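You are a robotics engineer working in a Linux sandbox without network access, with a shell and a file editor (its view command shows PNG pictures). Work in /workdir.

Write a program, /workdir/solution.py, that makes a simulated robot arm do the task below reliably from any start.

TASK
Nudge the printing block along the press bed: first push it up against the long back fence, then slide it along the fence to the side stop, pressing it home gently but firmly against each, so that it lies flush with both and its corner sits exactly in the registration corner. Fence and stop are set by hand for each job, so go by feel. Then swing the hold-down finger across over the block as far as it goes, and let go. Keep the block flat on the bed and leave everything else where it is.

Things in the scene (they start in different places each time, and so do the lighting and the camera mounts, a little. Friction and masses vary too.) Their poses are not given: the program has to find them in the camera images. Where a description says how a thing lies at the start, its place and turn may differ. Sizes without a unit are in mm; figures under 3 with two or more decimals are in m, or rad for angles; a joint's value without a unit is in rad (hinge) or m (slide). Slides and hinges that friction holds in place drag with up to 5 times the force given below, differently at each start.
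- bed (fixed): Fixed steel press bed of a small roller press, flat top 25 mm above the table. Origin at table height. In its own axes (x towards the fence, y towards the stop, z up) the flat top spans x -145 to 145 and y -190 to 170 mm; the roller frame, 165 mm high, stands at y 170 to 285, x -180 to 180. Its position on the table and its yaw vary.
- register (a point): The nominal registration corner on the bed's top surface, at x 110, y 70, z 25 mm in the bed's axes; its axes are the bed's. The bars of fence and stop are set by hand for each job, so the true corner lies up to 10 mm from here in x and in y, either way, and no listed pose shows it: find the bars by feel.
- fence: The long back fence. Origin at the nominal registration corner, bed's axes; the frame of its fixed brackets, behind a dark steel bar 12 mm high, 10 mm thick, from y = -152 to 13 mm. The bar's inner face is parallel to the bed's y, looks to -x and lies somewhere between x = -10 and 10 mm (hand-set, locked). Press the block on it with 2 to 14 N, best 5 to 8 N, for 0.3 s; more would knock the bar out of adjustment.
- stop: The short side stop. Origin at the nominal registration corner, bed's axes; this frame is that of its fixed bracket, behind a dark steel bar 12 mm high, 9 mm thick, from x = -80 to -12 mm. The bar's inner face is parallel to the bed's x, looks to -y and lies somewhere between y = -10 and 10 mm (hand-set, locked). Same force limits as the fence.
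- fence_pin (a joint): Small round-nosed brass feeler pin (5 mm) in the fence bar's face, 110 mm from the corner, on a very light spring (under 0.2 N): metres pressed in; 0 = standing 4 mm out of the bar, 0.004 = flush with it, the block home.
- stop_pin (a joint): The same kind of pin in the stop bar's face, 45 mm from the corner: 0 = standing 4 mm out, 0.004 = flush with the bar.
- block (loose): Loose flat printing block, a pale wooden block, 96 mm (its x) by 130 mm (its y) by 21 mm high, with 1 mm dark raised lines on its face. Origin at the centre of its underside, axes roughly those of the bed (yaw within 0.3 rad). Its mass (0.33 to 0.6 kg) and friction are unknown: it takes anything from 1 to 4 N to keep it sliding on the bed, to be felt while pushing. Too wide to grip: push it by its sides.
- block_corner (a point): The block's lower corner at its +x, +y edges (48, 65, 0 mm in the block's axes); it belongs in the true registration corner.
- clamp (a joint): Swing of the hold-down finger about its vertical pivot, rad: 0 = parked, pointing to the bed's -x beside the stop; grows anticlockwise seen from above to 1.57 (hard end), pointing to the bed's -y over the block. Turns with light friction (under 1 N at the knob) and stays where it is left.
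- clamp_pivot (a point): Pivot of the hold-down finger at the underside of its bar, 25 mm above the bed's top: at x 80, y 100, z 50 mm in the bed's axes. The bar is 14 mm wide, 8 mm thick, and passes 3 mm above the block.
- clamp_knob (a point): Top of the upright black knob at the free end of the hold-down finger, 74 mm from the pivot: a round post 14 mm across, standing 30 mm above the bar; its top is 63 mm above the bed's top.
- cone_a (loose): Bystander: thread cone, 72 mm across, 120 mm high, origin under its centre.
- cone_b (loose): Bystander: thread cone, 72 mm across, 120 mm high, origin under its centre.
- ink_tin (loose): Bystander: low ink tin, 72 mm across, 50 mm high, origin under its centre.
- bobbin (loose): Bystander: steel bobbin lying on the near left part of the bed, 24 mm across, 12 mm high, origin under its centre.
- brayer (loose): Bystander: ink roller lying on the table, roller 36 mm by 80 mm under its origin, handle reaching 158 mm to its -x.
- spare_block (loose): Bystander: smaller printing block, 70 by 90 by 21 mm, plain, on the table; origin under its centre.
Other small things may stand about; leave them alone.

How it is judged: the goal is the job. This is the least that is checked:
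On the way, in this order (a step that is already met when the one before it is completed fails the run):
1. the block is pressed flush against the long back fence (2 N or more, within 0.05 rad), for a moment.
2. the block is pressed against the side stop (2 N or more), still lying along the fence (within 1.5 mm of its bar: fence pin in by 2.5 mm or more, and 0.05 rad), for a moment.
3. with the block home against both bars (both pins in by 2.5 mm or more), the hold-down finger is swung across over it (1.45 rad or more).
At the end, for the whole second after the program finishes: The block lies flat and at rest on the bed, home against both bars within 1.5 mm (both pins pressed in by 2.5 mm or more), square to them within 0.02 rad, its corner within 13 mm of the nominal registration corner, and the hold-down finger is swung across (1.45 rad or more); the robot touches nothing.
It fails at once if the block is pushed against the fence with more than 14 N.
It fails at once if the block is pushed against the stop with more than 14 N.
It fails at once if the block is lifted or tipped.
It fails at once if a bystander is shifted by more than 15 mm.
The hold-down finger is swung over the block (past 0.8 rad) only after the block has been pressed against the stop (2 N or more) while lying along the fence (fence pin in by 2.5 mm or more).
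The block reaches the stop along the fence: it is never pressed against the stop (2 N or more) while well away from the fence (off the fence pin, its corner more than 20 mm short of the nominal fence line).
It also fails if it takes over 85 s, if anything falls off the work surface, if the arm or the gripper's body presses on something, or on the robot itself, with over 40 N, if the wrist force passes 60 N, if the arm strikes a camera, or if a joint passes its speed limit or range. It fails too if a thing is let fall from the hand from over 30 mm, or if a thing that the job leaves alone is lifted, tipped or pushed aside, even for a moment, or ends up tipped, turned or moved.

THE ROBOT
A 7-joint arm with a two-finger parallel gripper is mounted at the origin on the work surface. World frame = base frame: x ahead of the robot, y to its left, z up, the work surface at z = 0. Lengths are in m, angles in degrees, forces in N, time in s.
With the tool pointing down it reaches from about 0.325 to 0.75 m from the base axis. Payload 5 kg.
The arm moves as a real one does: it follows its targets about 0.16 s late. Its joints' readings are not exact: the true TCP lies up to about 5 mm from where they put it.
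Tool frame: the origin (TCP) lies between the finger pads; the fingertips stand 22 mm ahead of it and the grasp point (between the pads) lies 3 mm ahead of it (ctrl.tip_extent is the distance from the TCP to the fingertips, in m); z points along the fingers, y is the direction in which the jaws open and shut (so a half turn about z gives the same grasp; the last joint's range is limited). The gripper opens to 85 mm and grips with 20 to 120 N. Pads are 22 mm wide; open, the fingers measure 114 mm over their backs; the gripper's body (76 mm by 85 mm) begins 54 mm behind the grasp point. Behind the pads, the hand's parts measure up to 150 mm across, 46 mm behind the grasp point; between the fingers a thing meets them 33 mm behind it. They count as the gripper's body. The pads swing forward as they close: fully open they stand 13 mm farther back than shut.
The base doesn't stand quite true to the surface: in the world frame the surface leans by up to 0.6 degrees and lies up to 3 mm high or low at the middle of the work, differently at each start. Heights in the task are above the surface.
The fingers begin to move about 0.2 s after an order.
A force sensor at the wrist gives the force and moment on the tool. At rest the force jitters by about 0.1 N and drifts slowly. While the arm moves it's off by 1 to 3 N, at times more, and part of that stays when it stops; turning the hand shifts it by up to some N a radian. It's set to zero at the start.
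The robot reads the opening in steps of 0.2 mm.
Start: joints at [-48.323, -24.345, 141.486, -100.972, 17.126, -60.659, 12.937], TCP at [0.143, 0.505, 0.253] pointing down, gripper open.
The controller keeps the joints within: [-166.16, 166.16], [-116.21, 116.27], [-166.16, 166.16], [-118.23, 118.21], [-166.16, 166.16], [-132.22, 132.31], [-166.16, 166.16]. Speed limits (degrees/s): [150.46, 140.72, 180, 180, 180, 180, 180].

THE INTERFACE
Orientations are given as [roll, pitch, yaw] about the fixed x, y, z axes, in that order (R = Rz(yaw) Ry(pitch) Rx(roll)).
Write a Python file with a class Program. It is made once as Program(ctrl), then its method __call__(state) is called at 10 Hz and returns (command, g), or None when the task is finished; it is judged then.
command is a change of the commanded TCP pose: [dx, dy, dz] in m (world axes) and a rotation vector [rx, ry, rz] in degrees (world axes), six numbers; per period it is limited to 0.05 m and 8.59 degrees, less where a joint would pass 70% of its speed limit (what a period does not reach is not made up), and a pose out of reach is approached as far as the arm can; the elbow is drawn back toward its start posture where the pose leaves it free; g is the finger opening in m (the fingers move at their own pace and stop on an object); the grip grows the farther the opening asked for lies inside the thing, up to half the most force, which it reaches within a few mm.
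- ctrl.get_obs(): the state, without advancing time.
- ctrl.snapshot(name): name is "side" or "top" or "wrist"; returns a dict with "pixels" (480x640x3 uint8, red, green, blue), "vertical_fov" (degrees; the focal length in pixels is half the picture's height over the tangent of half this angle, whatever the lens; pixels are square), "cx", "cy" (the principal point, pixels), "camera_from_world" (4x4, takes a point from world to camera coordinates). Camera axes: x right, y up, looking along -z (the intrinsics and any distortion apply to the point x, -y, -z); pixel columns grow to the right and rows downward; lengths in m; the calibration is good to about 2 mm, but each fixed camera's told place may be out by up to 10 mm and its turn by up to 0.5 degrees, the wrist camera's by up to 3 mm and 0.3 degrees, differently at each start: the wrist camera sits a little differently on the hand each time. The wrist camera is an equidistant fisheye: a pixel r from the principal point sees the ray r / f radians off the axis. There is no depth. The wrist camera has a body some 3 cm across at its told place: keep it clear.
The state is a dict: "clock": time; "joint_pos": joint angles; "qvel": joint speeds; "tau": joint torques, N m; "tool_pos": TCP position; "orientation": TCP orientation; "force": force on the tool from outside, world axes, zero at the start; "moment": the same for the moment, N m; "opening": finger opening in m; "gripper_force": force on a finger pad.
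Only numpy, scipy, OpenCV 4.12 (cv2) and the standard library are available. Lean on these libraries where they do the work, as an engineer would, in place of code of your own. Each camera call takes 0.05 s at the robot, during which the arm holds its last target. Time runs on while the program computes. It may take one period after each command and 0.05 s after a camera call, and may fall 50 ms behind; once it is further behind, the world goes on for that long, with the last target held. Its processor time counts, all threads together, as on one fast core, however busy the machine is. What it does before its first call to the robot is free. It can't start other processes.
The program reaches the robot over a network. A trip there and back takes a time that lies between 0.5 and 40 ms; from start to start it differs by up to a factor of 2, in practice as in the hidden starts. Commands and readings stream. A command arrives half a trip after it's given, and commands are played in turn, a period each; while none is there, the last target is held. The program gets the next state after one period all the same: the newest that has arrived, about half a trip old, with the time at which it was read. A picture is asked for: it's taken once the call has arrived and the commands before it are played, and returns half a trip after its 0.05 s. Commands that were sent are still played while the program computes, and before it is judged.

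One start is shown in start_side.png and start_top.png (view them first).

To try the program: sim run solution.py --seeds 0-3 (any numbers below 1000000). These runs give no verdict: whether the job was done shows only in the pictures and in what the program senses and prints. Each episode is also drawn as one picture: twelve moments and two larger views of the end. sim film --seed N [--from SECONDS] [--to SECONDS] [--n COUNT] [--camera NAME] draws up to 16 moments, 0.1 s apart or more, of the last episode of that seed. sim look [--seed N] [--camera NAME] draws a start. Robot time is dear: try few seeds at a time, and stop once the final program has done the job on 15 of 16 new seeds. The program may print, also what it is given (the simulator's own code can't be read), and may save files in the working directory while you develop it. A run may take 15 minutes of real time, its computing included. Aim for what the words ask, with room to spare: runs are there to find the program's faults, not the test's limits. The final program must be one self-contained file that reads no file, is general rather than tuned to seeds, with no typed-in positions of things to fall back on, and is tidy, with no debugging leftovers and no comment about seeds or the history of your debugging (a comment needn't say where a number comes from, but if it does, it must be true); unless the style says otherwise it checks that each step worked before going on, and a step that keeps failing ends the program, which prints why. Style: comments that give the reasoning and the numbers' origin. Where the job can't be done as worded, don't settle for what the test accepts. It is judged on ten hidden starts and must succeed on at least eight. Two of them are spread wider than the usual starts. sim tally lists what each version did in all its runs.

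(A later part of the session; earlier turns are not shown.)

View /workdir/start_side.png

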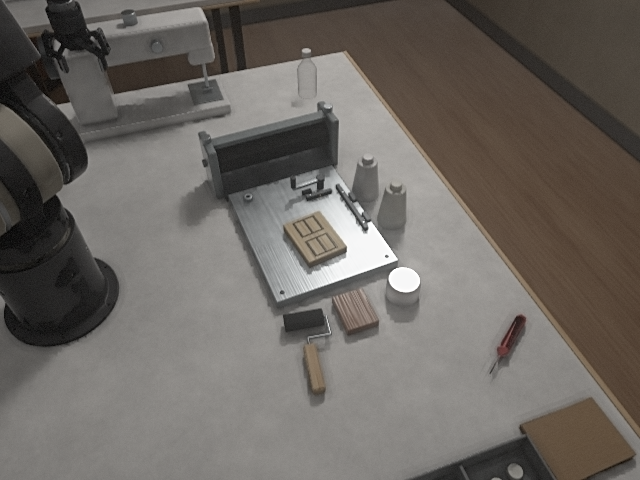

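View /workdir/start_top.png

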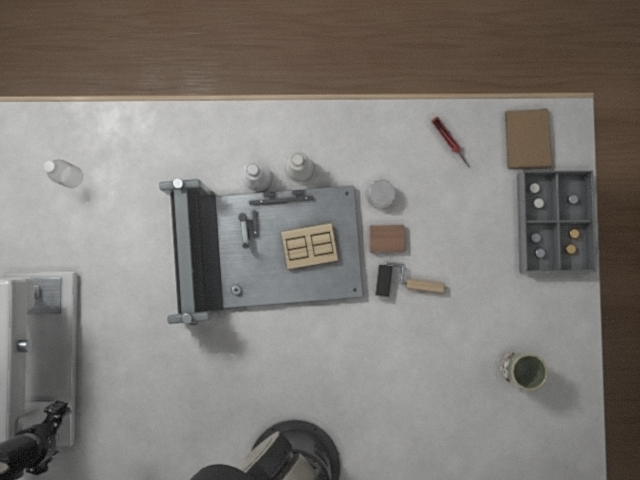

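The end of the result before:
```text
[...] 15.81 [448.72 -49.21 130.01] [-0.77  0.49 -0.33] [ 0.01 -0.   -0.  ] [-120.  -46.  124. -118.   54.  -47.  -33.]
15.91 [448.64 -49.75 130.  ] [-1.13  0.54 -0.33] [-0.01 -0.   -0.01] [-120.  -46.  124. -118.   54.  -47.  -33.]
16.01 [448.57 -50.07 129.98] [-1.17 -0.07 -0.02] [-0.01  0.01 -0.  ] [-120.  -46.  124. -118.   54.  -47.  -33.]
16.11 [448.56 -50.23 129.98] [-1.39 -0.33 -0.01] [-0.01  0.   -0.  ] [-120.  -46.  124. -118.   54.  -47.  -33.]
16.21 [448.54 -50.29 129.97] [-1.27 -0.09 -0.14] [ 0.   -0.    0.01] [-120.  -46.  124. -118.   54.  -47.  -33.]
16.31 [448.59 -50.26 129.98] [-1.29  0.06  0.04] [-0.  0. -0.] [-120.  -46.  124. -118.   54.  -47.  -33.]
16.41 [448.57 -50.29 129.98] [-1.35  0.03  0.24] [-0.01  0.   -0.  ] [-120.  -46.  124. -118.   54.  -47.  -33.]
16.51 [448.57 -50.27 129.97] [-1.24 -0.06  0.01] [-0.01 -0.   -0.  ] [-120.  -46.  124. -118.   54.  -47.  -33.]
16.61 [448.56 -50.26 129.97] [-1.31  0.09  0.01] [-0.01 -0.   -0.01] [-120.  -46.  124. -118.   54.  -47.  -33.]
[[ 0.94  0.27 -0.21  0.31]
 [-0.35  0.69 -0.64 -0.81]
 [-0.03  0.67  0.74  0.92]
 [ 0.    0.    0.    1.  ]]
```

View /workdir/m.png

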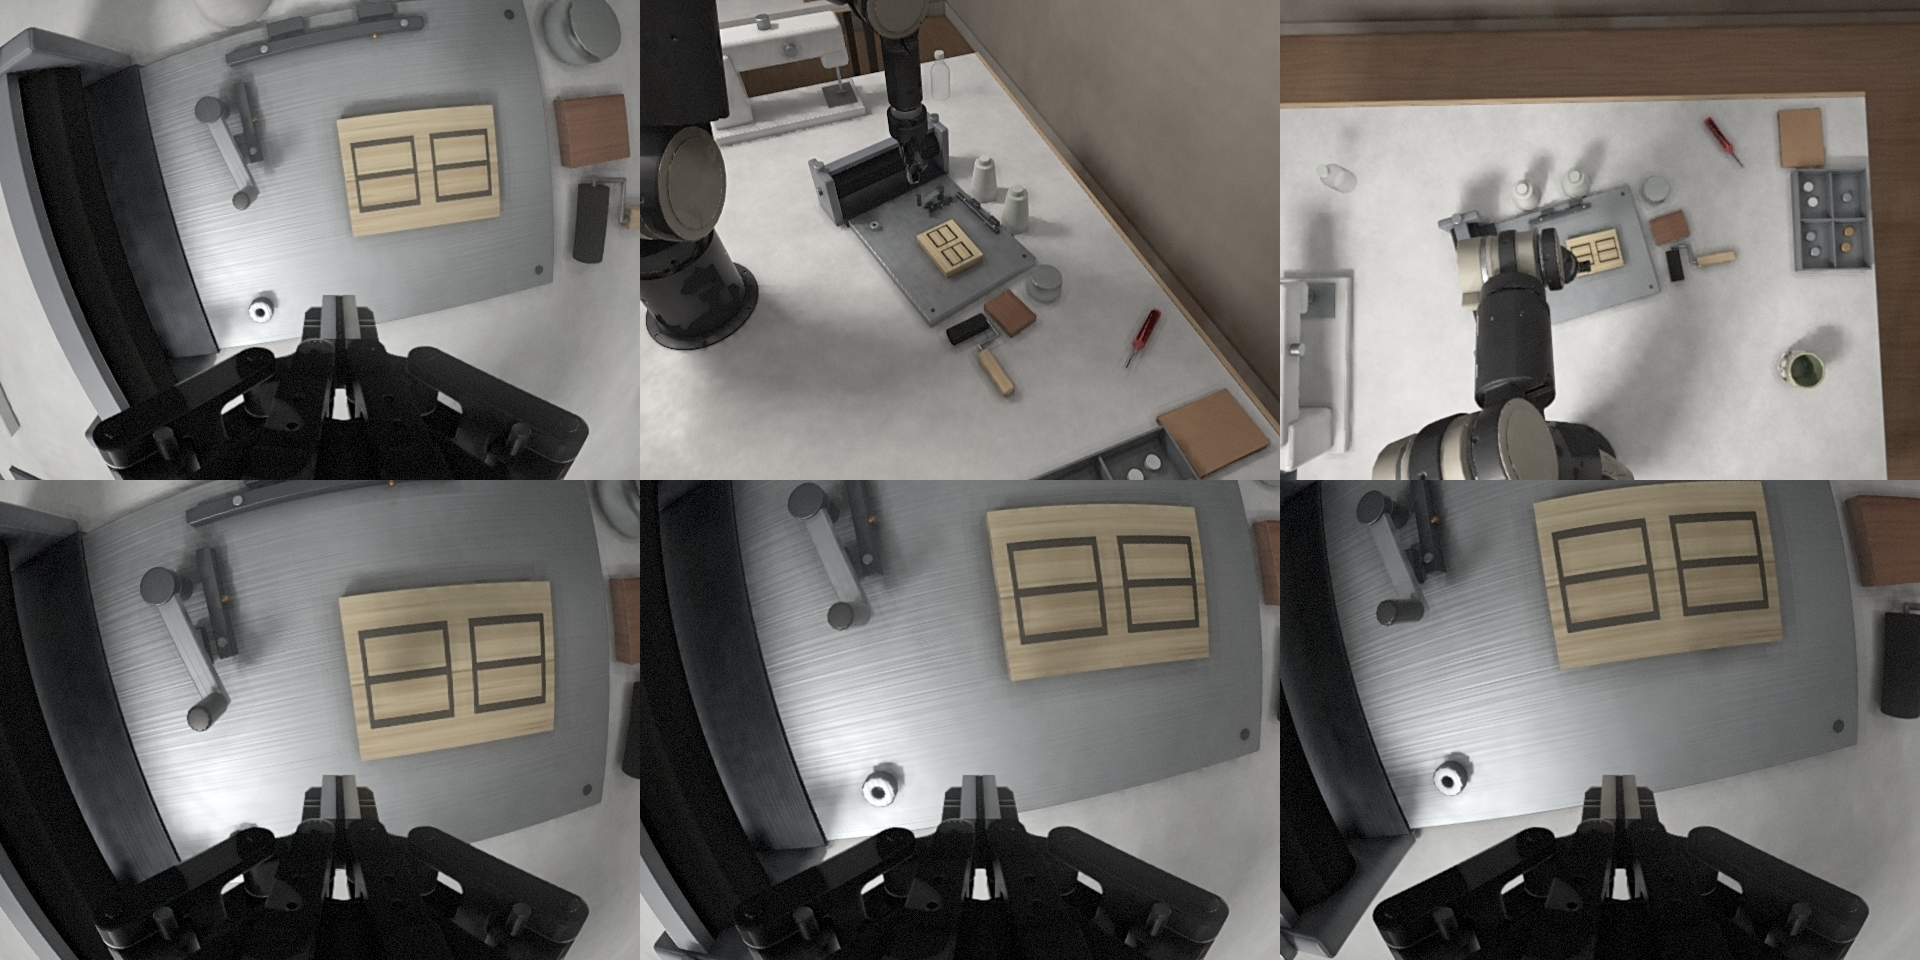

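```bash
cd /workdir; cat > fk.py <<'E'
import cv2,numpy as np,pickle,glob
from scipy.spatial.transform import Rotation as R
from scipy.optimize import least_squares
log,sn=pickle.load(open(sorted(glob.glob('d/p_*'))[0],'rb'))
np.set_printoptions(precision=2,suppress=True,linewidth=200)
for s in log[80:130:2]: print(round(s['clock'],2),s['tool_pos']*1000,s['tau'],s['joint_pos'])
E
python3 fk.py; sim film --seed 1 --from 7 --to 16 --n 4
```

View /workdir/pics/film_1_1.png

```text
8.36 [496.54   0.35 130.25] [  7.69  73.86 -18.62  11.5    0.71   1.62  -0.17] [-124.02  -35.88  144.6  -112.36   30.94  -41.37   -2.38]
8.56 [494.25   0.29 130.22] [  8.37  75.01 -18.92  11.44   0.71   1.62  -0.16] [-123.74  -35.67  144.48 -112.83   31.    -41.15   -2.4 ]
8.76 [491.48   0.24 130.24] [  8.38  73.57 -18.8   11.36   0.72   1.62  -0.16] [-123.39  -35.4   144.33 -113.41   31.09  -40.88   -2.42]
8.96 [488.29   0.27 130.26] [  8.37  72.2  -18.75  11.29   0.73   1.61  -0.17] [-122.97  -35.1   144.14 -114.06   31.2   -40.58   -2.46]
9.16 [484.76   0.3  130.28] [  8.47  70.96 -18.76  11.21   0.76   1.61  -0.16] [-122.49  -34.78  143.9  -114.78   31.36  -40.25   -2.54]
9.36 [480.95   0.28 130.28] [  8.78  68.73 -18.95  11.12   0.8    1.59  -0.16] [-121.94  -34.47  143.58 -115.55   31.6   -39.92   -2.71]
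9.56 [477.02   0.3  130.3 ] [  9.76  64.6  -19.78  11.08   0.92   1.57  -0.18] [-121.32  -34.24  143.1  -116.32   32.01  -39.62   -3.05]
9.76 [473.01   0.41 130.42] [ 12.56  46.1  -22.56  11.2    1.24   1.48  -0.2 ] [-120.54  -34.18  142.26 -117.04   32.85  -39.44   -3.86]
9.96 [469.72   0.65 130.73] [ 15.47  21.11 -25.62  11.21   1.65  -2.37  -0.21] [-119.43  -34.63  140.52 -117.6    34.74  -39.49   -5.84]
10.16 [465.44   0.19 130.33] [  7.35  44.72 -21.61  10.48   1.19  -1.84  -0.19] [-117.95  -36.18  137.56 -117.88   38.07  -40.24   -9.41]
10.36 [462.04   0.13 130.1 ] [  3.45  58.13 -19.73   6.75   0.8   -1.72  -0.16] [-116.52  -38.21  134.24 -117.97   41.95  -41.37  -13.62]
10.56 [459.32   0.34 130.17] [  3.57  62.48 -19.87   2.96   0.64  -1.65  -0.16] [-115.39  -40.25  131.17 -117.97   45.63  -42.69  -17.62]
10.76 [456.79   0.44 130.23] [  2.65  70.11 -19.89  -1.64   0.55  -1.59  -0.15] [-114.56  -42.17  128.54 -117.97   48.82  -44.06  -21.11]
10.96 [454.53   0.62 130.35] [  5.01  69.99 -20.84  -9.91   0.46  -1.53  -0.15] [-114.01  -43.79  126.43 -117.97   51.42  -45.35  -23.97]
11.16 [452.94   0.73 130.47] [  5.12  73.46 -20.76 -18.44   0.37  -1.47  -0.16] [-113.64  -45.09  124.81 -117.97   53.39  -46.41  -26.11]
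11.36 [451.91   0.78 130.47] [  4.88  78.61 -20.81 -27.05   0.31  -1.41  -0.15] [-113.41  -46.    123.75 -117.97   54.66  -47.14  -27.5 ]
11.56 [451.44   0.88 130.49] [  5.47  76.26 -21.57 -35.5    0.36  -1.45  -0.15] [-113.32  -46.4   123.29 -117.97   55.22  -47.48  -28.12]
11.76 [451.37   1.1  130.59] [  7.08  66.48 -23.44 -43.8    0.54  -1.55  -0.16] [-113.31  -46.42  123.22 -117.97   55.33  -47.54  -28.24]
11.96 [451.38   1.07 130.63] [  6.97  62.88 -23.44 -52.07   0.57  -1.57  -0.16] [-113.3   -46.43  123.2  -117.97   55.34  -47.55  -28.25]
12.21 [451.36   0.95 130.52] [  6.41  65.52 -23.56 -62.37   0.57  -1.58  -0.17] [-113.3   -46.47  123.19 -117.97   55.34  -47.55  -28.25]
12.41 [451.33   0.92 130.52] [ -1.97  65.1  -23.53 -70.58   0.56  -1.57  -0.17] [-113.29  -46.48  123.19 -117.97   55.34  -47.55  -28.29]
12.61 [451.34   0.58 130.52] [-11.94  65.67 -23.37 -78.77   0.49  -1.52  -0.16] [-113.34  -46.48  123.19 -117.97   55.34  -47.55  -28.39]
12.81 [451.32  -1.37 130.51] [ -7.78  67.45 -22.52 -86.91   0.1   -1.32  -0.17] [-113.59  -46.48  123.19 -117.97   55.34  -47.55  -28.56]
13.01 [451.31  -3.63 130.51] [ -8.53  72.03 -20.04 -95.01  -1.03  -0.72  -0.17] [-113.87  -46.48  123.19 -117.97   55.34  -47.55  -28.8 ]
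13.21 [451.29  -6.17 130.53] [  -8.94   79.07  -14.88 -103.04   -3.32    0.62   -0.17] [-114.2   -46.47  123.19 -117.97   55.34  -47.55  -29.08]
picture: /workdir/pics/part_0_1.png
```

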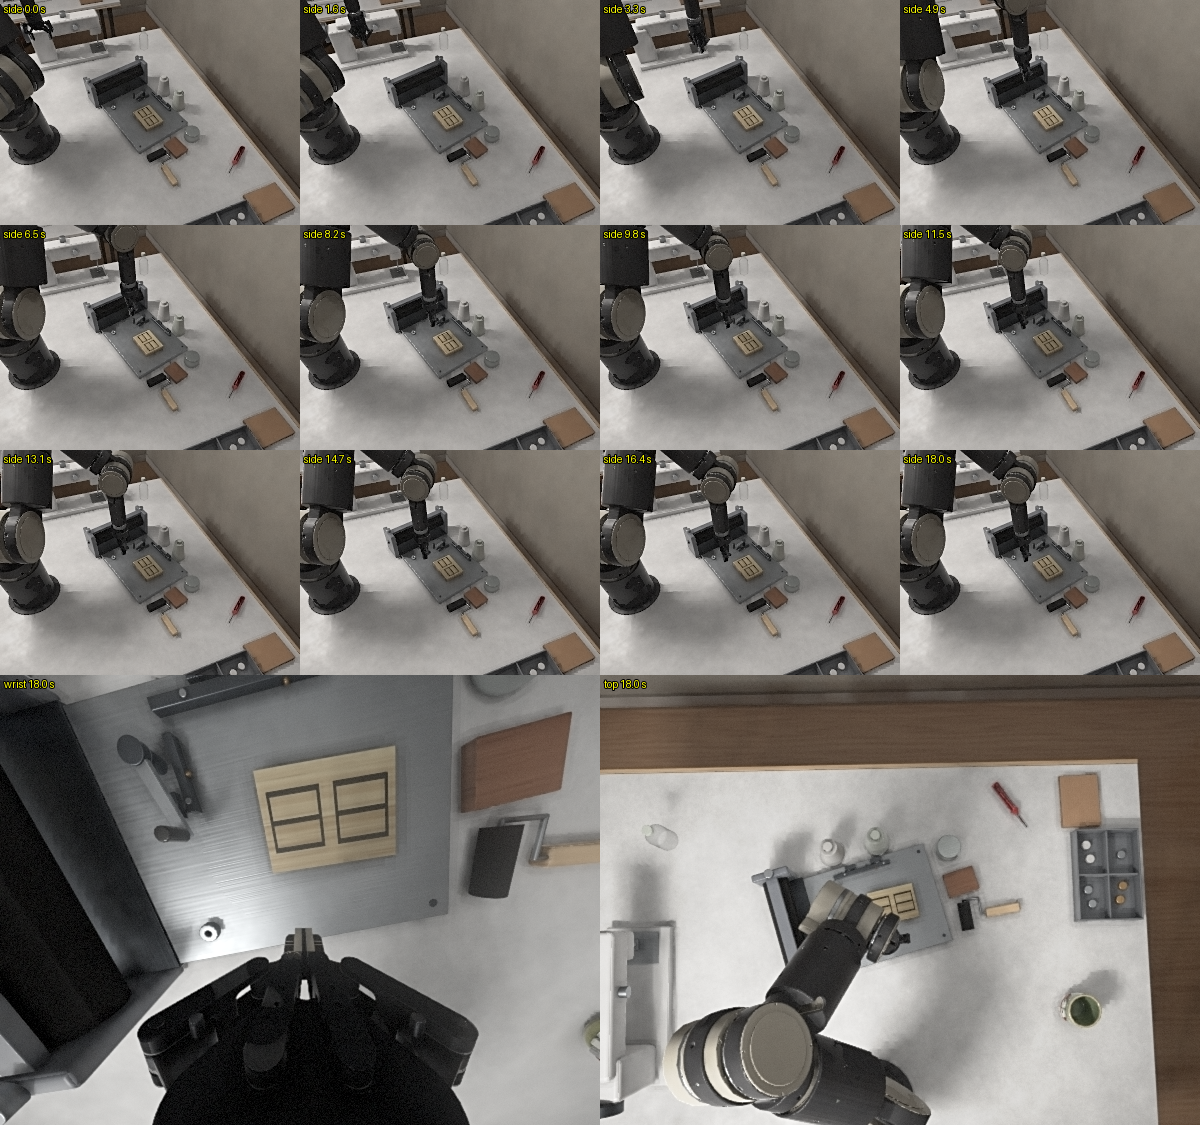

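```bash
cd /workdir; cat > fk.py <<'E'
import cv2,numpy as np,pickle,glob,itertools
from scipy.spatial.transform import Rotation as R
from scipy.optimize import least_squares
log,sn=pickle.load(open(sorted(glob.glob('d/p_*'))[0],'rb'))
np.set_printoptions(precision=4,suppress=True,linewidth=200)
Q=np.radians([s['joint_pos'] for s in log]);P=np.array([s['tool_pos'] for s in log]);O=R.from_euler('xyz',[s['orientation'] for s in log],degrees=True)
def chain(ax,Q):
    r=R.identity(len(Q));out=[]
    for i in range(7):
        r=r*R.from_rotvec(Q[:,i:i+1]*ax[i]);out.append(r)
    return out
res=[]
X,Y,Z=np.eye(3)
for sg in itertools.product([1,-1],repeat=7):
  for b in (X,Y):
    ax=[(Z if i%2==0 else b)*sg[i] for i in range(7)]
    e=chain(ax,Q[::10])[-1].inv()*O[::10]
    res.append(((e*e.mean().inv()).magnitude().max(),sg,b,e.mean().as_euler('xyz',degrees=True)))
res.sort(key=lambda a:a[0])
for r in res[:4]:print(r)
_,sg,b,_=res[0];ax=[(Z if i%2==0 else b)*sg[i] for i in range(7)]
c=chain(ax,Q)
A=np.concatenate([np.tile(np.eye(3),(len(Q),1,1))]+[r.as_matrix() for r in c],2)
for cols in ([2,7,8,9,10,11,12,13,14,15,16,17,18,19,20,23],[2,6,7,8,12,13,14,18,19,23],[2,7,8,13,14,19,23]):
    a=A[:,:,cols].reshape(-1,len(cols));x=np.linalg.lstsq(a,P.ravel(),rcond=1e-6)[0];print(cols,x,abs(a@x-P.ravel()).max())
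E
python3 fk.py
```

```text
(np.float64(1.3184698854464427e-15), (1, 1, 1, -1, 1, -1, 1), array([0., 1., 0.]), array([   0.    ,    0.    , -179.9875]))
(np.float64(0.00563510958763759), (1, -1, 1, 1, 1, 1, 1), array([1., 0., 0.]), array([-0.0352,  0.0847,  0.0123]))
(np.float64(0.005635109587639142), (1, 1, 1, -1, 1, -1, 1), array([1., 0., 0.]), array([0.0847, 0.0352, 0.0127]))
(np.float64(0.00796925615407695), (1, -1, 1, 1, 1, 1, 1), array([0., 1., 0.]), array([   0.0495,    0.12  , -179.9874]))
[2, 7, 8, 9, 10, 11, 12, 13, 14, 15, 16, 17, 18, 19, 20, 23] [ 0.3627  0.1105  0.2106 -0.     -0.0478  0.2106 -0.     -0.0478  0.1701  0.     -0.0346  0.1701 -0.     -0.0346  0.1755  0.1755] 1.5543122344752192e-15
[2, 6, 7, 8, 12, 13, 14, 18, 19, 23] [ 0.3627  0.      0.1105  0.4212 -0.     -0.0957  0.3402  0.     -0.0692  0.3509] 6.106226635438361e-16
[2, 7, 8, 13, 14, 19, 23] [ 0.3627  0.1105  0.4212 -0.0957  0.3402 -0.0692  0.3509] 8.881784197001252e-16
```

```bash
cd /workdir; cat > probe2.py <<'E'
import pickle,time
class Program:
    def __init__(s,ctrl): s.c=ctrl
    def __call__(s,st):
        pickle.dump({n:s.c.snapshot(n) for n in('top','side')},open(f'/workdir/d/t_{time.time_ns()}.pkl','wb'))
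E
sim run probe2.py --seeds 0-11 | grep ran
cat > v.py <<'E'
import cv2,numpy as np,pickle,glob
def project(d,P,fish=False):
    T=d['camera_from_world'];c=P@T[:3,:3].T+T[:3,3];f=240/np.tan(np.radians(d['vertical_fov'])/2)
    x,y,z=c[...,0],-c[...,1],-c[...,2]
    if fish:
        r=np.hypot(x,y)+1e-12;k=np.arctan2(r,z)/r
    else:k=1/z
    return np.stack([d['cx']+f*k*x,d['cy']+f*k*y],-1)
def ortho(d,c,half,res,z,fish=False,yaw=0):
    u=np.arange(-half,half,res);X,Y=np.meshgrid(u,-u)
    X,Y=X*np.cos(yaw)-Y*np.sin(yaw),X*np.sin(yaw)+Y*np.cos(yaw)
    uv=project(d,np.stack([X+c[0],Y+c[1],X*0+z],-1),fish).astype('f4')
    return cv2.remap(d['pixels'],uv,None,cv2.INTER_CUBIC)[...,::-1]
if __name__=='__main__':
    ims=[ortho(pickle.load(open(f,'rb'))['top'],(.52,0),.36,.0015,.025) for f in sorted(glob.glob('d/t_*'))]
    cv2.imwrite('m.png',np.vstack([np.hstack(ims[i:i+4]) for i in (0,4,8)]))
    log,sn=pickle.load(open(sorted(glob.glob('d/p_*'))[0],'rb'))
    cv2.imwrite('m2.png',np.hstack([ortho(sn[3][1],(.53,-.01),.22,.0005,z,True,.3) for z in (.025,.046)]))
E
python3 v.py
```

View /workdir/m.png

View /workdir/m2.png

```text
seed 0: ran (1.4 s)
seed 1: ran (1.4 s)
seed 2: ran (1.4 s)
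seed 3: ran (1.4 s)
seed 4: ran (1.4 s)
seed 5: ran (1.4 s)
seed 6: ran (1.4 s)
seed 7: ran (1.4 s)
seed 8: ran (1.4 s)
seed 9: ran (1.4 s)
seed 10: ran (1.4 s)
seed 11: ran (1.4 s)
```

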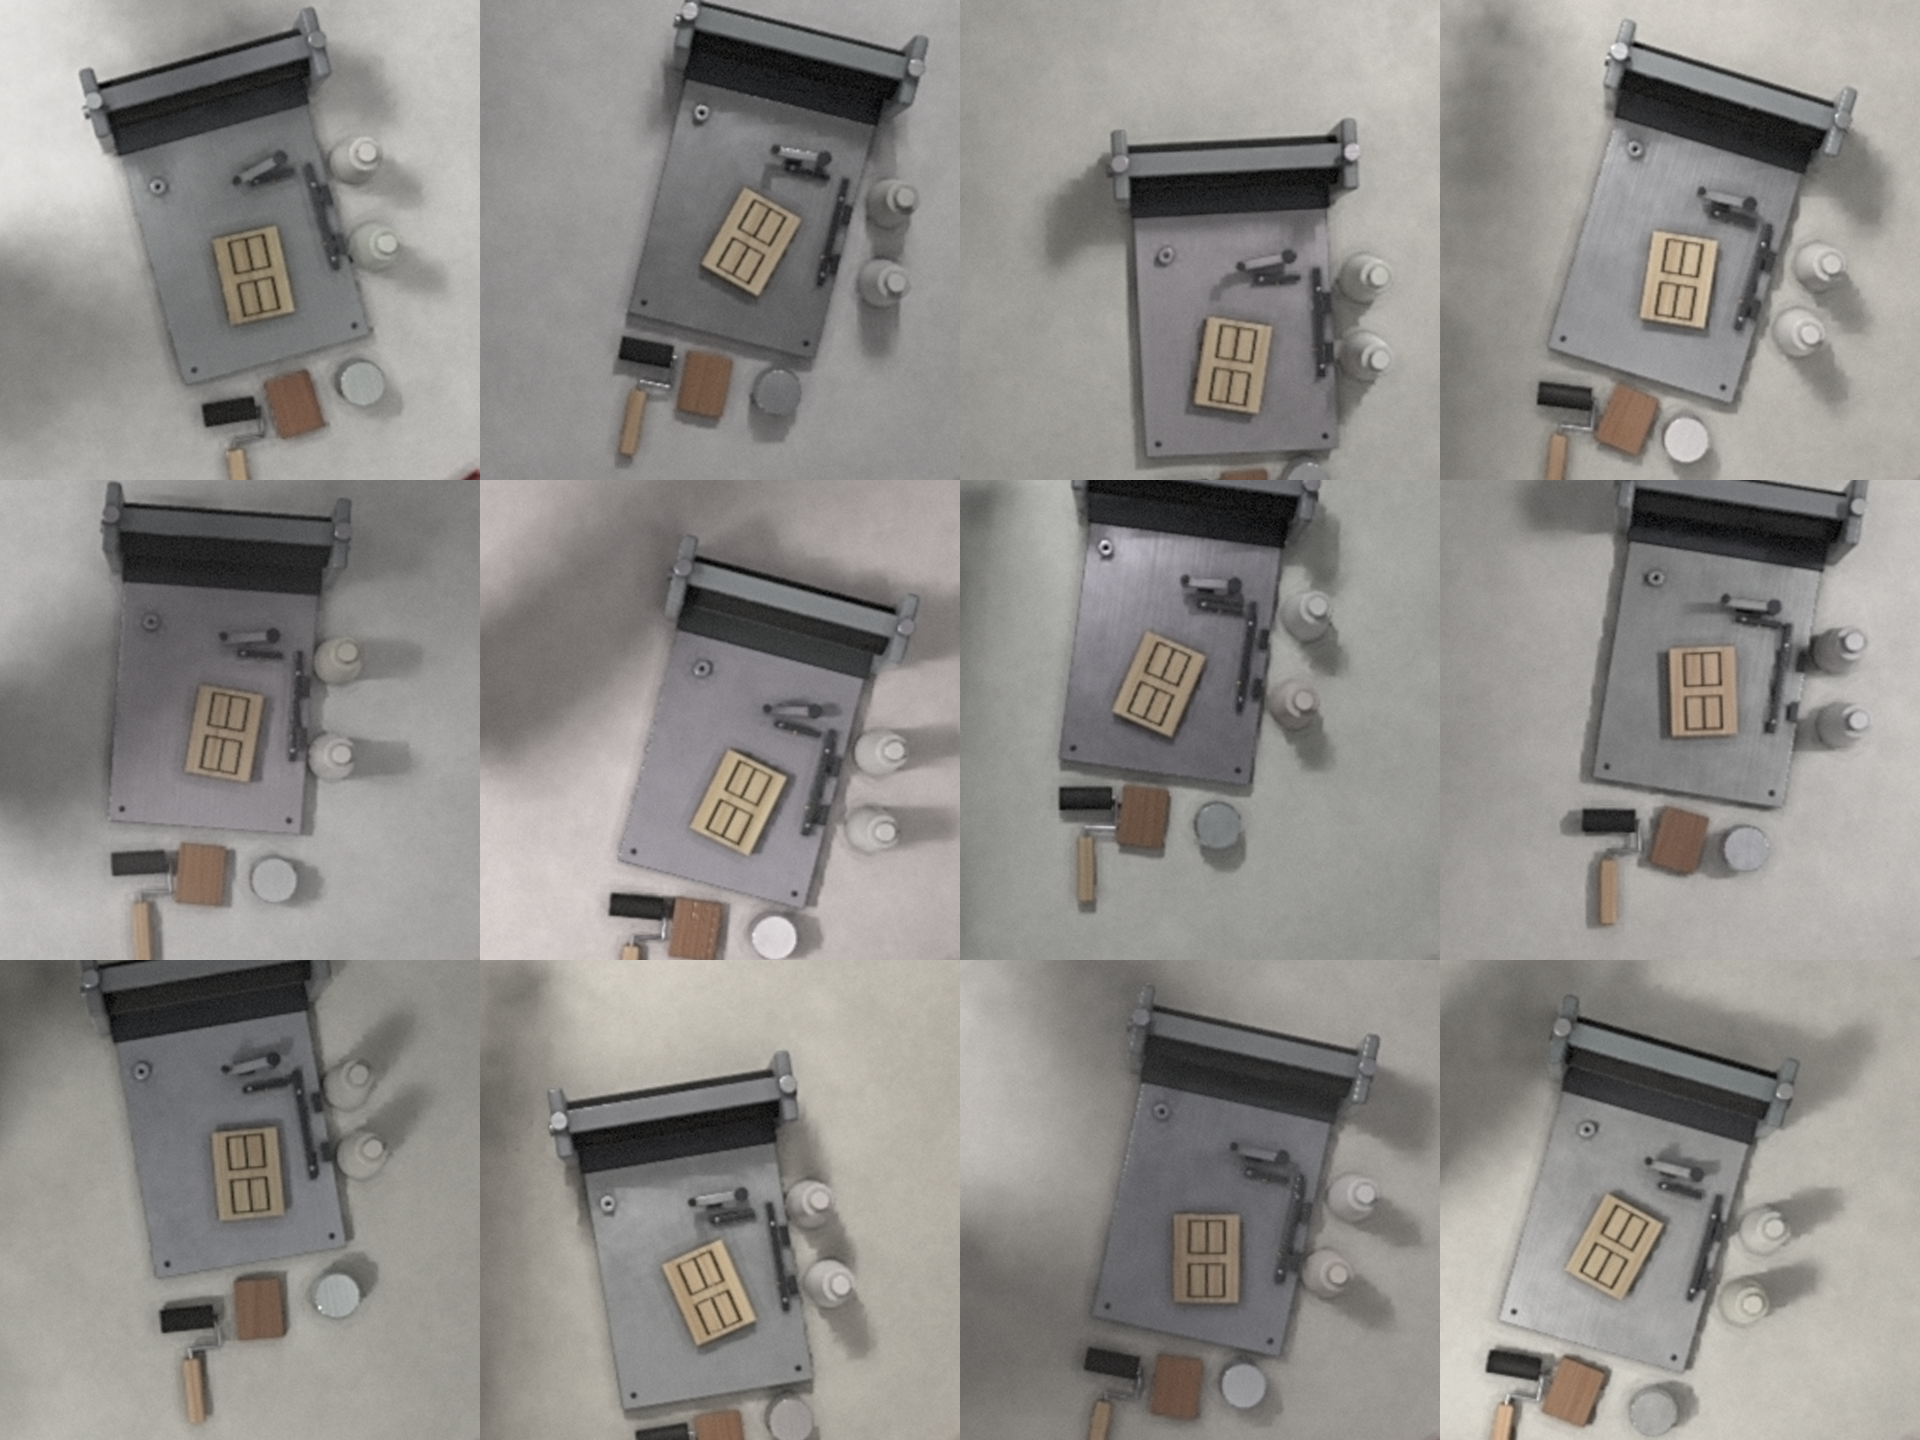

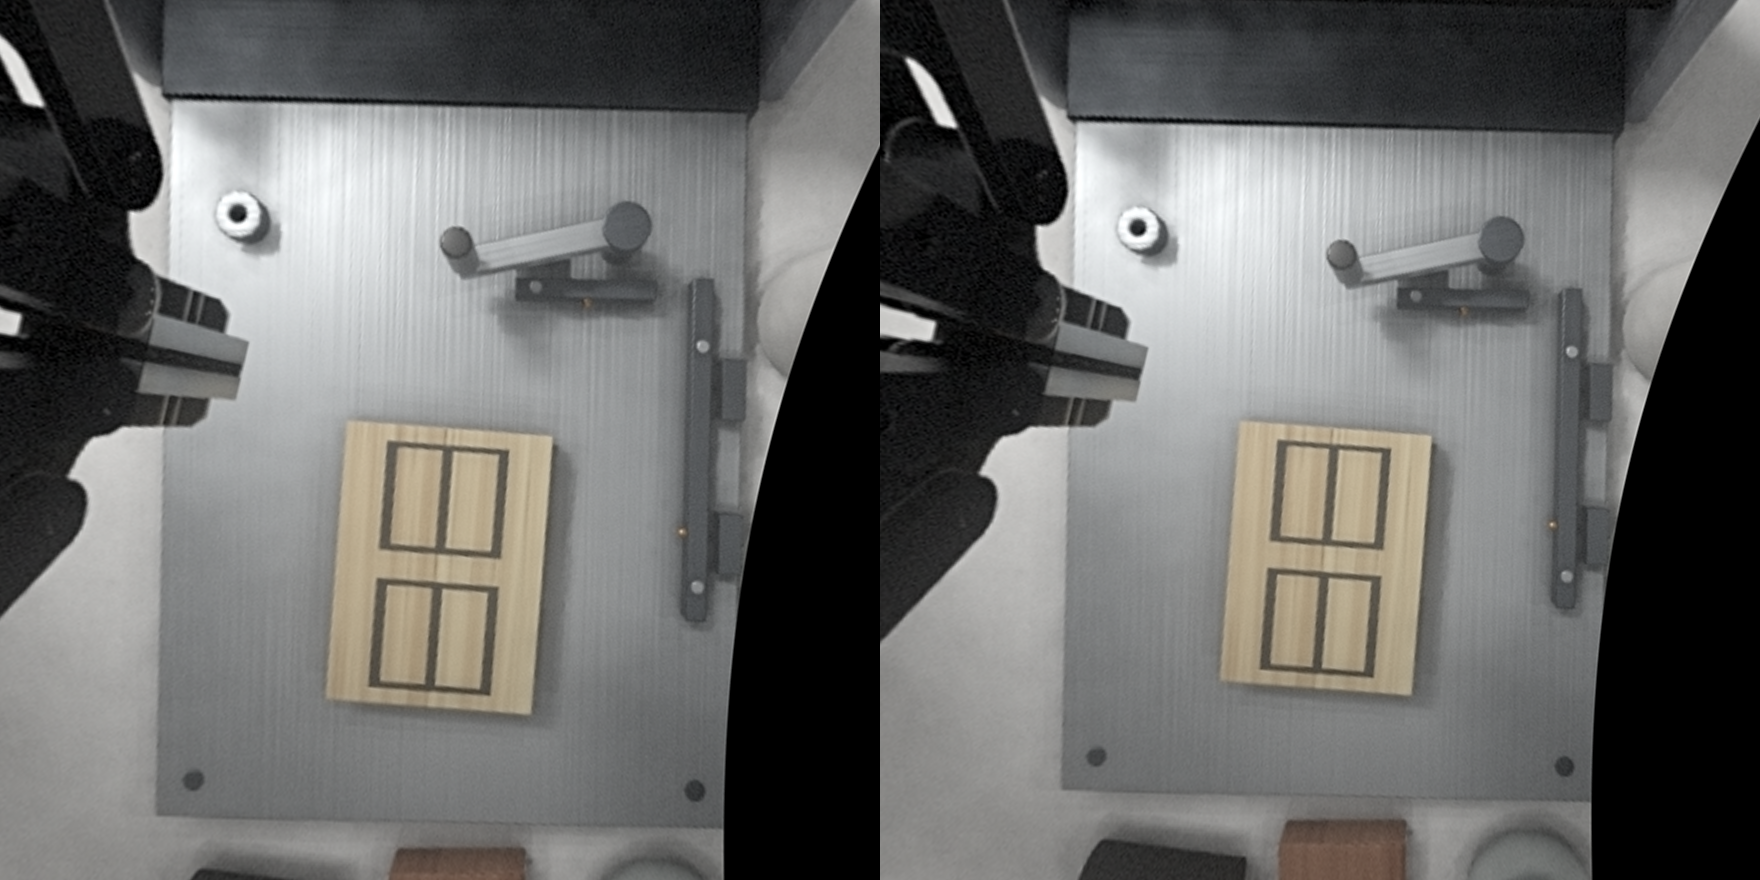

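```bash
cd /workdir; cat > v2.py <<'E'
from v import *
from scipy.optimize import least_squares
log,sn=pickle.load(open(sorted(glob.glob('d/p_*'))[0],'rb'))
d=sn[3][1]
c0=np.array([.53,-.01]);rot=lambda a:np.array([[np.cos(a),-np.sin(a)],[np.sin(a),np.cos(a)]])
c=c0+rot(.3)@np.array([1326-880-440,440-558])*.0005
a=ortho(d,c,.08,.0002,.047,True,.3-.073)
cb=c0+rot(.3)@np.array([452-440,440-462])*.0005
b=ortho(d,cb,.2,.0005,.025,True,.3-.023)
cv2.imwrite('m.png',np.hstack([a[:800,:800],b[:800,:800]]))
g=a.mean(2)
def cross(p,t):
    i=np.where((p[:-1]-t)*(p[1:]-t)<0)[0];return ((i+(t-p[i])/(p[i+1]-p[i]))*.2-80).round(1)
print(cross(g[200:280].mean(0),125),cross(g[520:600].mean(0),125),cross(g[:,320:360].mean(1),125),cross(g[:,440:480].mean(1),125))
# triangulate pivot cap and knob top
def tri(obs):
    f=lambda P:np.concatenate([project(sn[i][1],P,True)-uv for i,uv in obs]);r=least_squares(f,[.5,0,.05]);return r.x,r.fun.round(1)
p=tri([(3,(208,109)),(6,(159,105)),(7,(166,20)),(8,(93,28))]);k=tri([(3,(240,201)),(6,(198,238)),(7,(200,135)),(8,(106,132))]);s=tri([(3,(539,269)),(6,(587,310)),(7,(605,254)),(8,(558,246))])
for q in(p,k,s):print(q,rot(-.277)@(q[0][:2]-cb))
E
python3 v2.py
```

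View /workdir/m.png

```text
[-28.5 -23.6  -2.5   2.1  23.6  28.2  48.1  59.6] [-52.1 -48.8 -29.2 -23.8  -3.    1.9  23.1  28.2  47.5  60.1] [-57.3 -54.9  -9.6  -6.6   6.5   9.3  54.1  57.6  64.4  76.6] [-57.3 -54.9  -9.5  -6.5   6.5   9.4  54.4  57.6  64.4  75.8]
(array([0.58664199, 0.10950958, 0.05319409]), array([ 0.3,  0.2,  0.1, -0.6,  0.1,  1.3, -0.5, -0.9])) [0.08091386 0.11032304]
(array([0.5207494 , 0.07232373, 0.08534568]), array([ 0.7, -0.2,  0.7, -0.4, -0.9,  0.7, -0.3, -0.3])) [0.00736382 0.09257444]
(array([ 0.46213506, -0.20894189,  0.02599788]), array([-0.1,  1. ,  0.8, -0.4, -0.4,  0.2, -0.3, -0.5])) [-0.12593422 -0.16194004]
```

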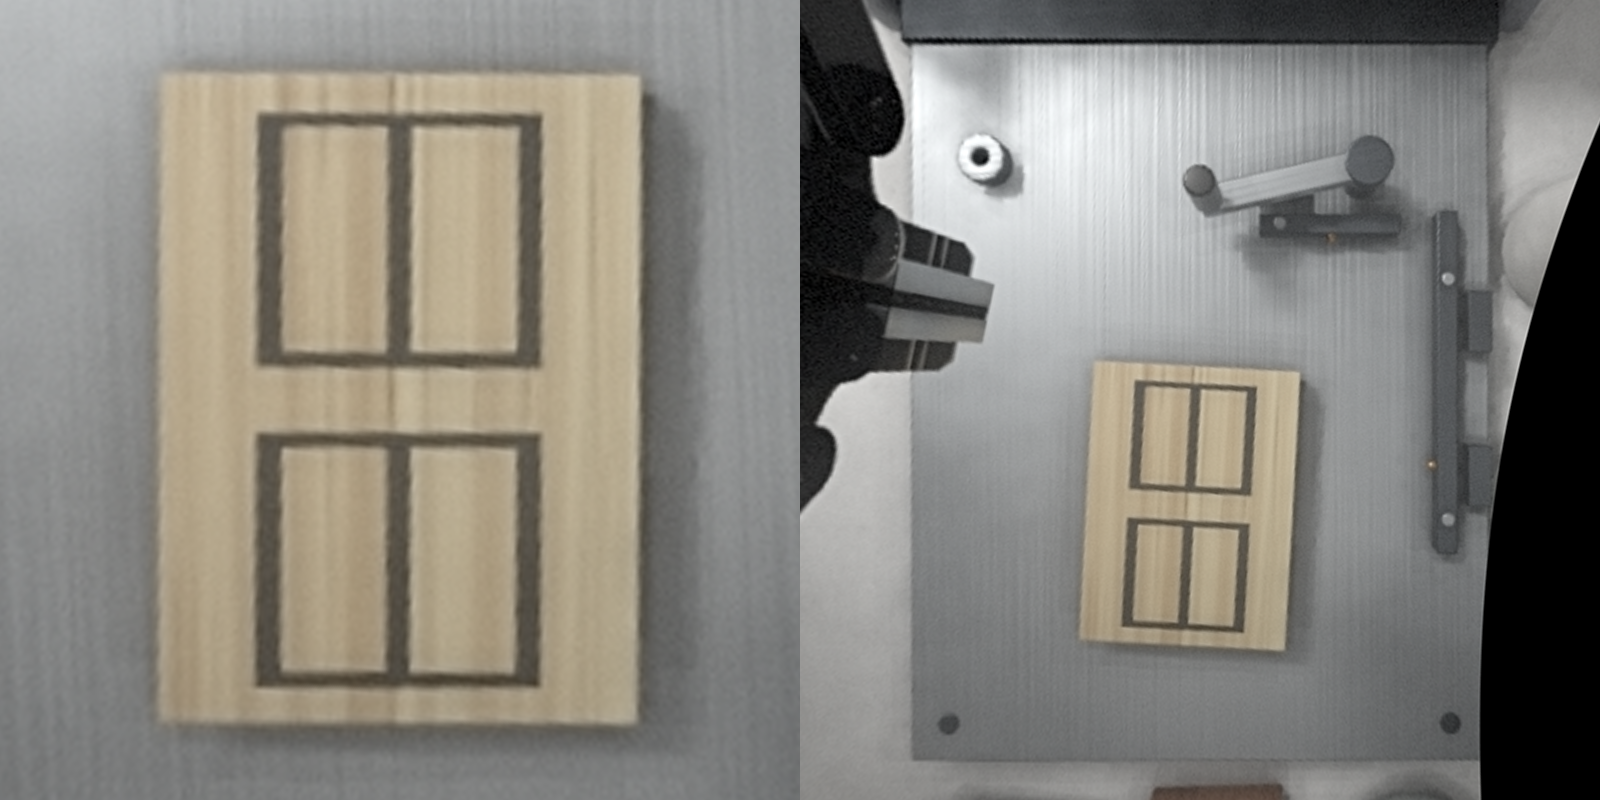

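```bash
cd /workdir; cat > vis.py <<'E'
import cv2
import numpy as np
from scipy.optimize import minimize
from scipy.spatial.transform import Rotation

MM = 1e-3
BED_TOP = 25 * MM

class Frame:
    """An upright frame: an origin in the world and a yaw (rad)."""

    def __init__(self, origin, yaw):
        self.origin, self.yaw = np.array(origin, float), float(yaw)
        self.axes = Rotation.from_euler("z", self.yaw).as_matrix()

    def world(self, local):
        return np.asarray(local) @ self.axes.T + self.origin

    def local(self, world):
        return (np.asarray(world) - self.origin) @ self.axes


class View:
    """One camera picture, from which level planes are sampled true to scale."""

    def __init__(self, ctrl, name):
        shot = ctrl.snapshot(name)
        self.grey = cv2.cvtColor(shot["pixels"], cv2.COLOR_RGB2GRAY).astype(np.float32)
        self.from_world = np.asarray(shot["camera_from_world"])
        self.centre = shot["cx"], shot["cy"]
        self.focal = len(self.grey) / 2 / np.tan(np.radians(shot["vertical_fov"]) / 2)
        self.fisheye = name == "wrist"

    def sample(self, frame, xs, ys, z):
        to_camera = self.from_world[:3, :3] @ frame.axes
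        base = self.from_world[:3] @ np.append(frame.world([0, 0, z]), 1)
        x, y, back = (np.float32(base[i] + to_camera[i, 0] * xs + to_camera[i, 1] * ys[:, None]) for i in range(3))
        if self.fisheye:
            r = np.hypot(x, y) + 1e-9
            k = self.focal * np.arctan2(r, -back) / r
        else:
            k = self.focal / -back
        return cv2.remap(self.grey, np.float32(self.centre[0] + k * x), np.float32(self.centre[1] - k * y), cv2.INTER_LINEAR, borderMode=cv2.BORDER_REPLICATE)


class Mark:
    def __init__(self, x, y, z, dark):
        self.x, self.y, self.z, self.dark = x, y, z * MM, dark

    def grid(self, step, margin=0):
        return [(lo + step * np.arange(-margin, (hi - lo) / step + margin + 0.5)) * MM for lo, hi in (self.x, self.y)]

    def template(self, step):
        xs, ys = (g / MM for g in self.grid(step))
        sub = np.linspace(-0.6, 0.6, 5) * step
        return -np.mean([self.dark(*np.meshgrid(xs + a, ys + b)) for a in sub for b in sub], 0, dtype=np.float32)


def block_lines(x, y):
    x, y = abs(x), abs(y)
    frames = (x < 28.3) & (y > 6.5) & (y < 57.5)
    panes = (x > 2.3) & (x < 23.7) & (y > 9.5) & (y < 54.5)
    return frames & ~panes


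def disc(x0, y0, z, radius, rim):
    w = radius + rim
    return Mark((x0 - w, x0 + w), (y0 - w, y0 + w), z, lambda x, y: np.hypot(x - x0, y - y0) < radius)

BLOCK_MARKS = [Mark((-40, 40), (-62, 62), 22, block_lines)]
BED_MARKS = [Mark((-20, 55), (155, 185), 0, lambda x, y: y > 169),
             Mark((55, 130), (155, 185), 0, lambda x, y: y > 169),
             disc(125, -170, 0, 5, 6), disc(80, 100, 35, 11, 4), disc(-125, -170, 0, 5, 6)]


def search(view, marks, origin, yaws, reach, step):
    margin = int(reach / step)
    templates = [m.template(step) for m in marks]
    best = -1, None
    for yaw in yaws:
        frame = Frame(origin, yaw)
        scores = np.mean([cv2.matchTemplate(view.sample(frame, *m.grid(step, margin), m.z), t, cv2.TM_CCOEFF_NORMED) for m, t in zip(marks, templates)], 0)
        _, score, _, (i, j) = cv2.minMaxLoc(scores)
        if score > best[0]:
            best = score, Frame(frame.world(np.array([i - margin, j - margin, 0]) * step * MM), yaw)
    return best[1]


def refine(view, marks, frame, step, fit_height=False):
    templates = [m.template(step) for m in marks]
    grids = [m.grid(step) for m in marks]

    def moved(p):
        return Frame(frame.origin + np.array([p[0], p[1], p[3] if fit_height else 0]) * MM, frame.yaw + p[2] / 100)

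    def misfit(p):
        f = moved(p)
        return -np.mean([cv2.matchTemplate(view.sample(f, *g, m.z), t, cv2.TM_CCOEFF_NORMED)[0, 0] for m, g, t in zip(marks, grids, templates)])

    n = 3 + fit_height
    fit = minimize(misfit, np.zeros(n), method="Nelder-Mead", options=dict(initial_simplex=np.vstack([np.zeros(n), 1.5*np.eye(n)]), xatol=0.05, fatol=1e-3))
    return moved(fit.x), -fit.fun
E
cat > t1.py <<'E'
from vis import *
import pickle,glob,time
np.set_printoptions(precision=1,suppress=True)
class C:
    def __init__(s,d):s.d=d
    def snapshot(s,n):return s.d[n]
for i,f in enumerate(sorted(glob.glob('d/t_*'))):
    v=View(C(pickle.load(open(f,'rb'))),'top');t=time.process_time()
    b,s=refine(v,BLOCK_MARKS,search(v,BLOCK_MARKS,[.52,0,BED_TOP],np.arange(-1,1,.06),330,3),1.5);t1=time.process_time()
    e,s2=refine(v,BED_MARKS,search(v,BED_MARKS,b.world([0,.06,0]),b.yaw+np.arange(-.45,.45,.02),100,2.5),1.5)
    print(i,'%.2f %.2f'%(s,s2),e.origin*1e3,'%.3f'%e.yaw,e.local(b.origin)*1e3,'%.3f'%(b.yaw-e.yaw),t1-t,time.process_time()-t1)
    if i==1:
        log,sn=pickle.load(open(sorted(glob.glob('d/p_*'))[0],'rb'))
        for k in (3,6,7,8):
            w=View(C({'wrist':sn[k][1]}),'wrist')
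            b2,s=refine(w,BLOCK_MARKS,search(w,BLOCK_MARKS,b.origin,b.yaw+np.arange(-.1,.1,.04),40,2),1,True)
            print('  w',s,b2.origin*1e3,b2.yaw,b.origin*1e3,b.yaw)
E
python3 t1.py
```

```text
0 0.89 0.91 [525.6   2.6  25. ] 0.269 [ -2.2 -56.9   0. ] -0.057 0.15746486500000012 0.12281993499999988
1 0.92 0.89 [568.5  41.6  25. ] -0.246 [  7.  -44.1   0. ] -0.266 0.116001821 0.10876687200000013
  w 0.09963307529687881 [528.5  -2.2  26.6] -0.620509562131123 [564.5  -2.8  25. ] -0.5121956027758827
  w 0.09515891969203949 [555.5  28.3  13.7] -0.40074734574245713 [564.5  -2.8  25. ] -0.5121956027758827
  w 0.1023111566901207 [527.   -3.8  25.5] -0.5994933158902009 [564.5  -2.8  25. ] -0.5121956027758827
  w 0.09936155378818512 [526.5  -4.   17.8] -0.5473225738311072 [564.5  -2.8  25. ] -0.5121956027758827
2 0.90 0.93 [ 573.1 -129.4   25. ] 0.051 [ -9.  -56.1   0. ] -0.205 0.11502305099999988 0.140332919
3 0.91 0.91 [514.  -21.1  25. ] -0.297 [ 13.8 -35.6   0. ] 0.138 0.11515720200000024 0.11951284699999976
4 0.87 0.94 [479.7  28.3  25. ] -0.071 [ 19.7 -47.4   0. ] -0.101 0.11292030199999958 0.12134328900000035
5 0.91 0.94 [554.  -64.4  25. ] -0.260 [  7.3 -58.5   0. ] -0.196 0.11080697299999986 0.13352211300000016
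6 0.92 0.89 [475.6 109.8  25. ] -0.136 [-10.2 -58.6   0. ] -0.272 0.11054346400000004 0.11569310599999971
7 0.91 0.90 [560.2  78.7  25. ] -0.160 [ -2.5 -37.5   0. ] 0.190 0.10699447500000003 0.1254866790000002
8 0.91 0.94 [505.1  93.5  25. ] 0.169 [ 15.8 -58.1   0. ] -0.076 0.1204171559999998 0.11825852800000014
9 0.88 0.94 [ 485.7 -104.2   25. ] 0.163 [ 11.  -35.6   0. ] 0.251 0.11496430600000007 0.12528691800000002
10 0.88 0.90 [539.4 -19.1  25. ] -0.217 [  4.1 -69.1   0. ] 0.209 0.11745132099999989 0.11705883399999983
11 0.92 0.93 [437.3 -38.2  25. ] -0.280 [ -7.4 -35.    0. ] -0.220 0.11291044699999997 0.12644594300000023
```

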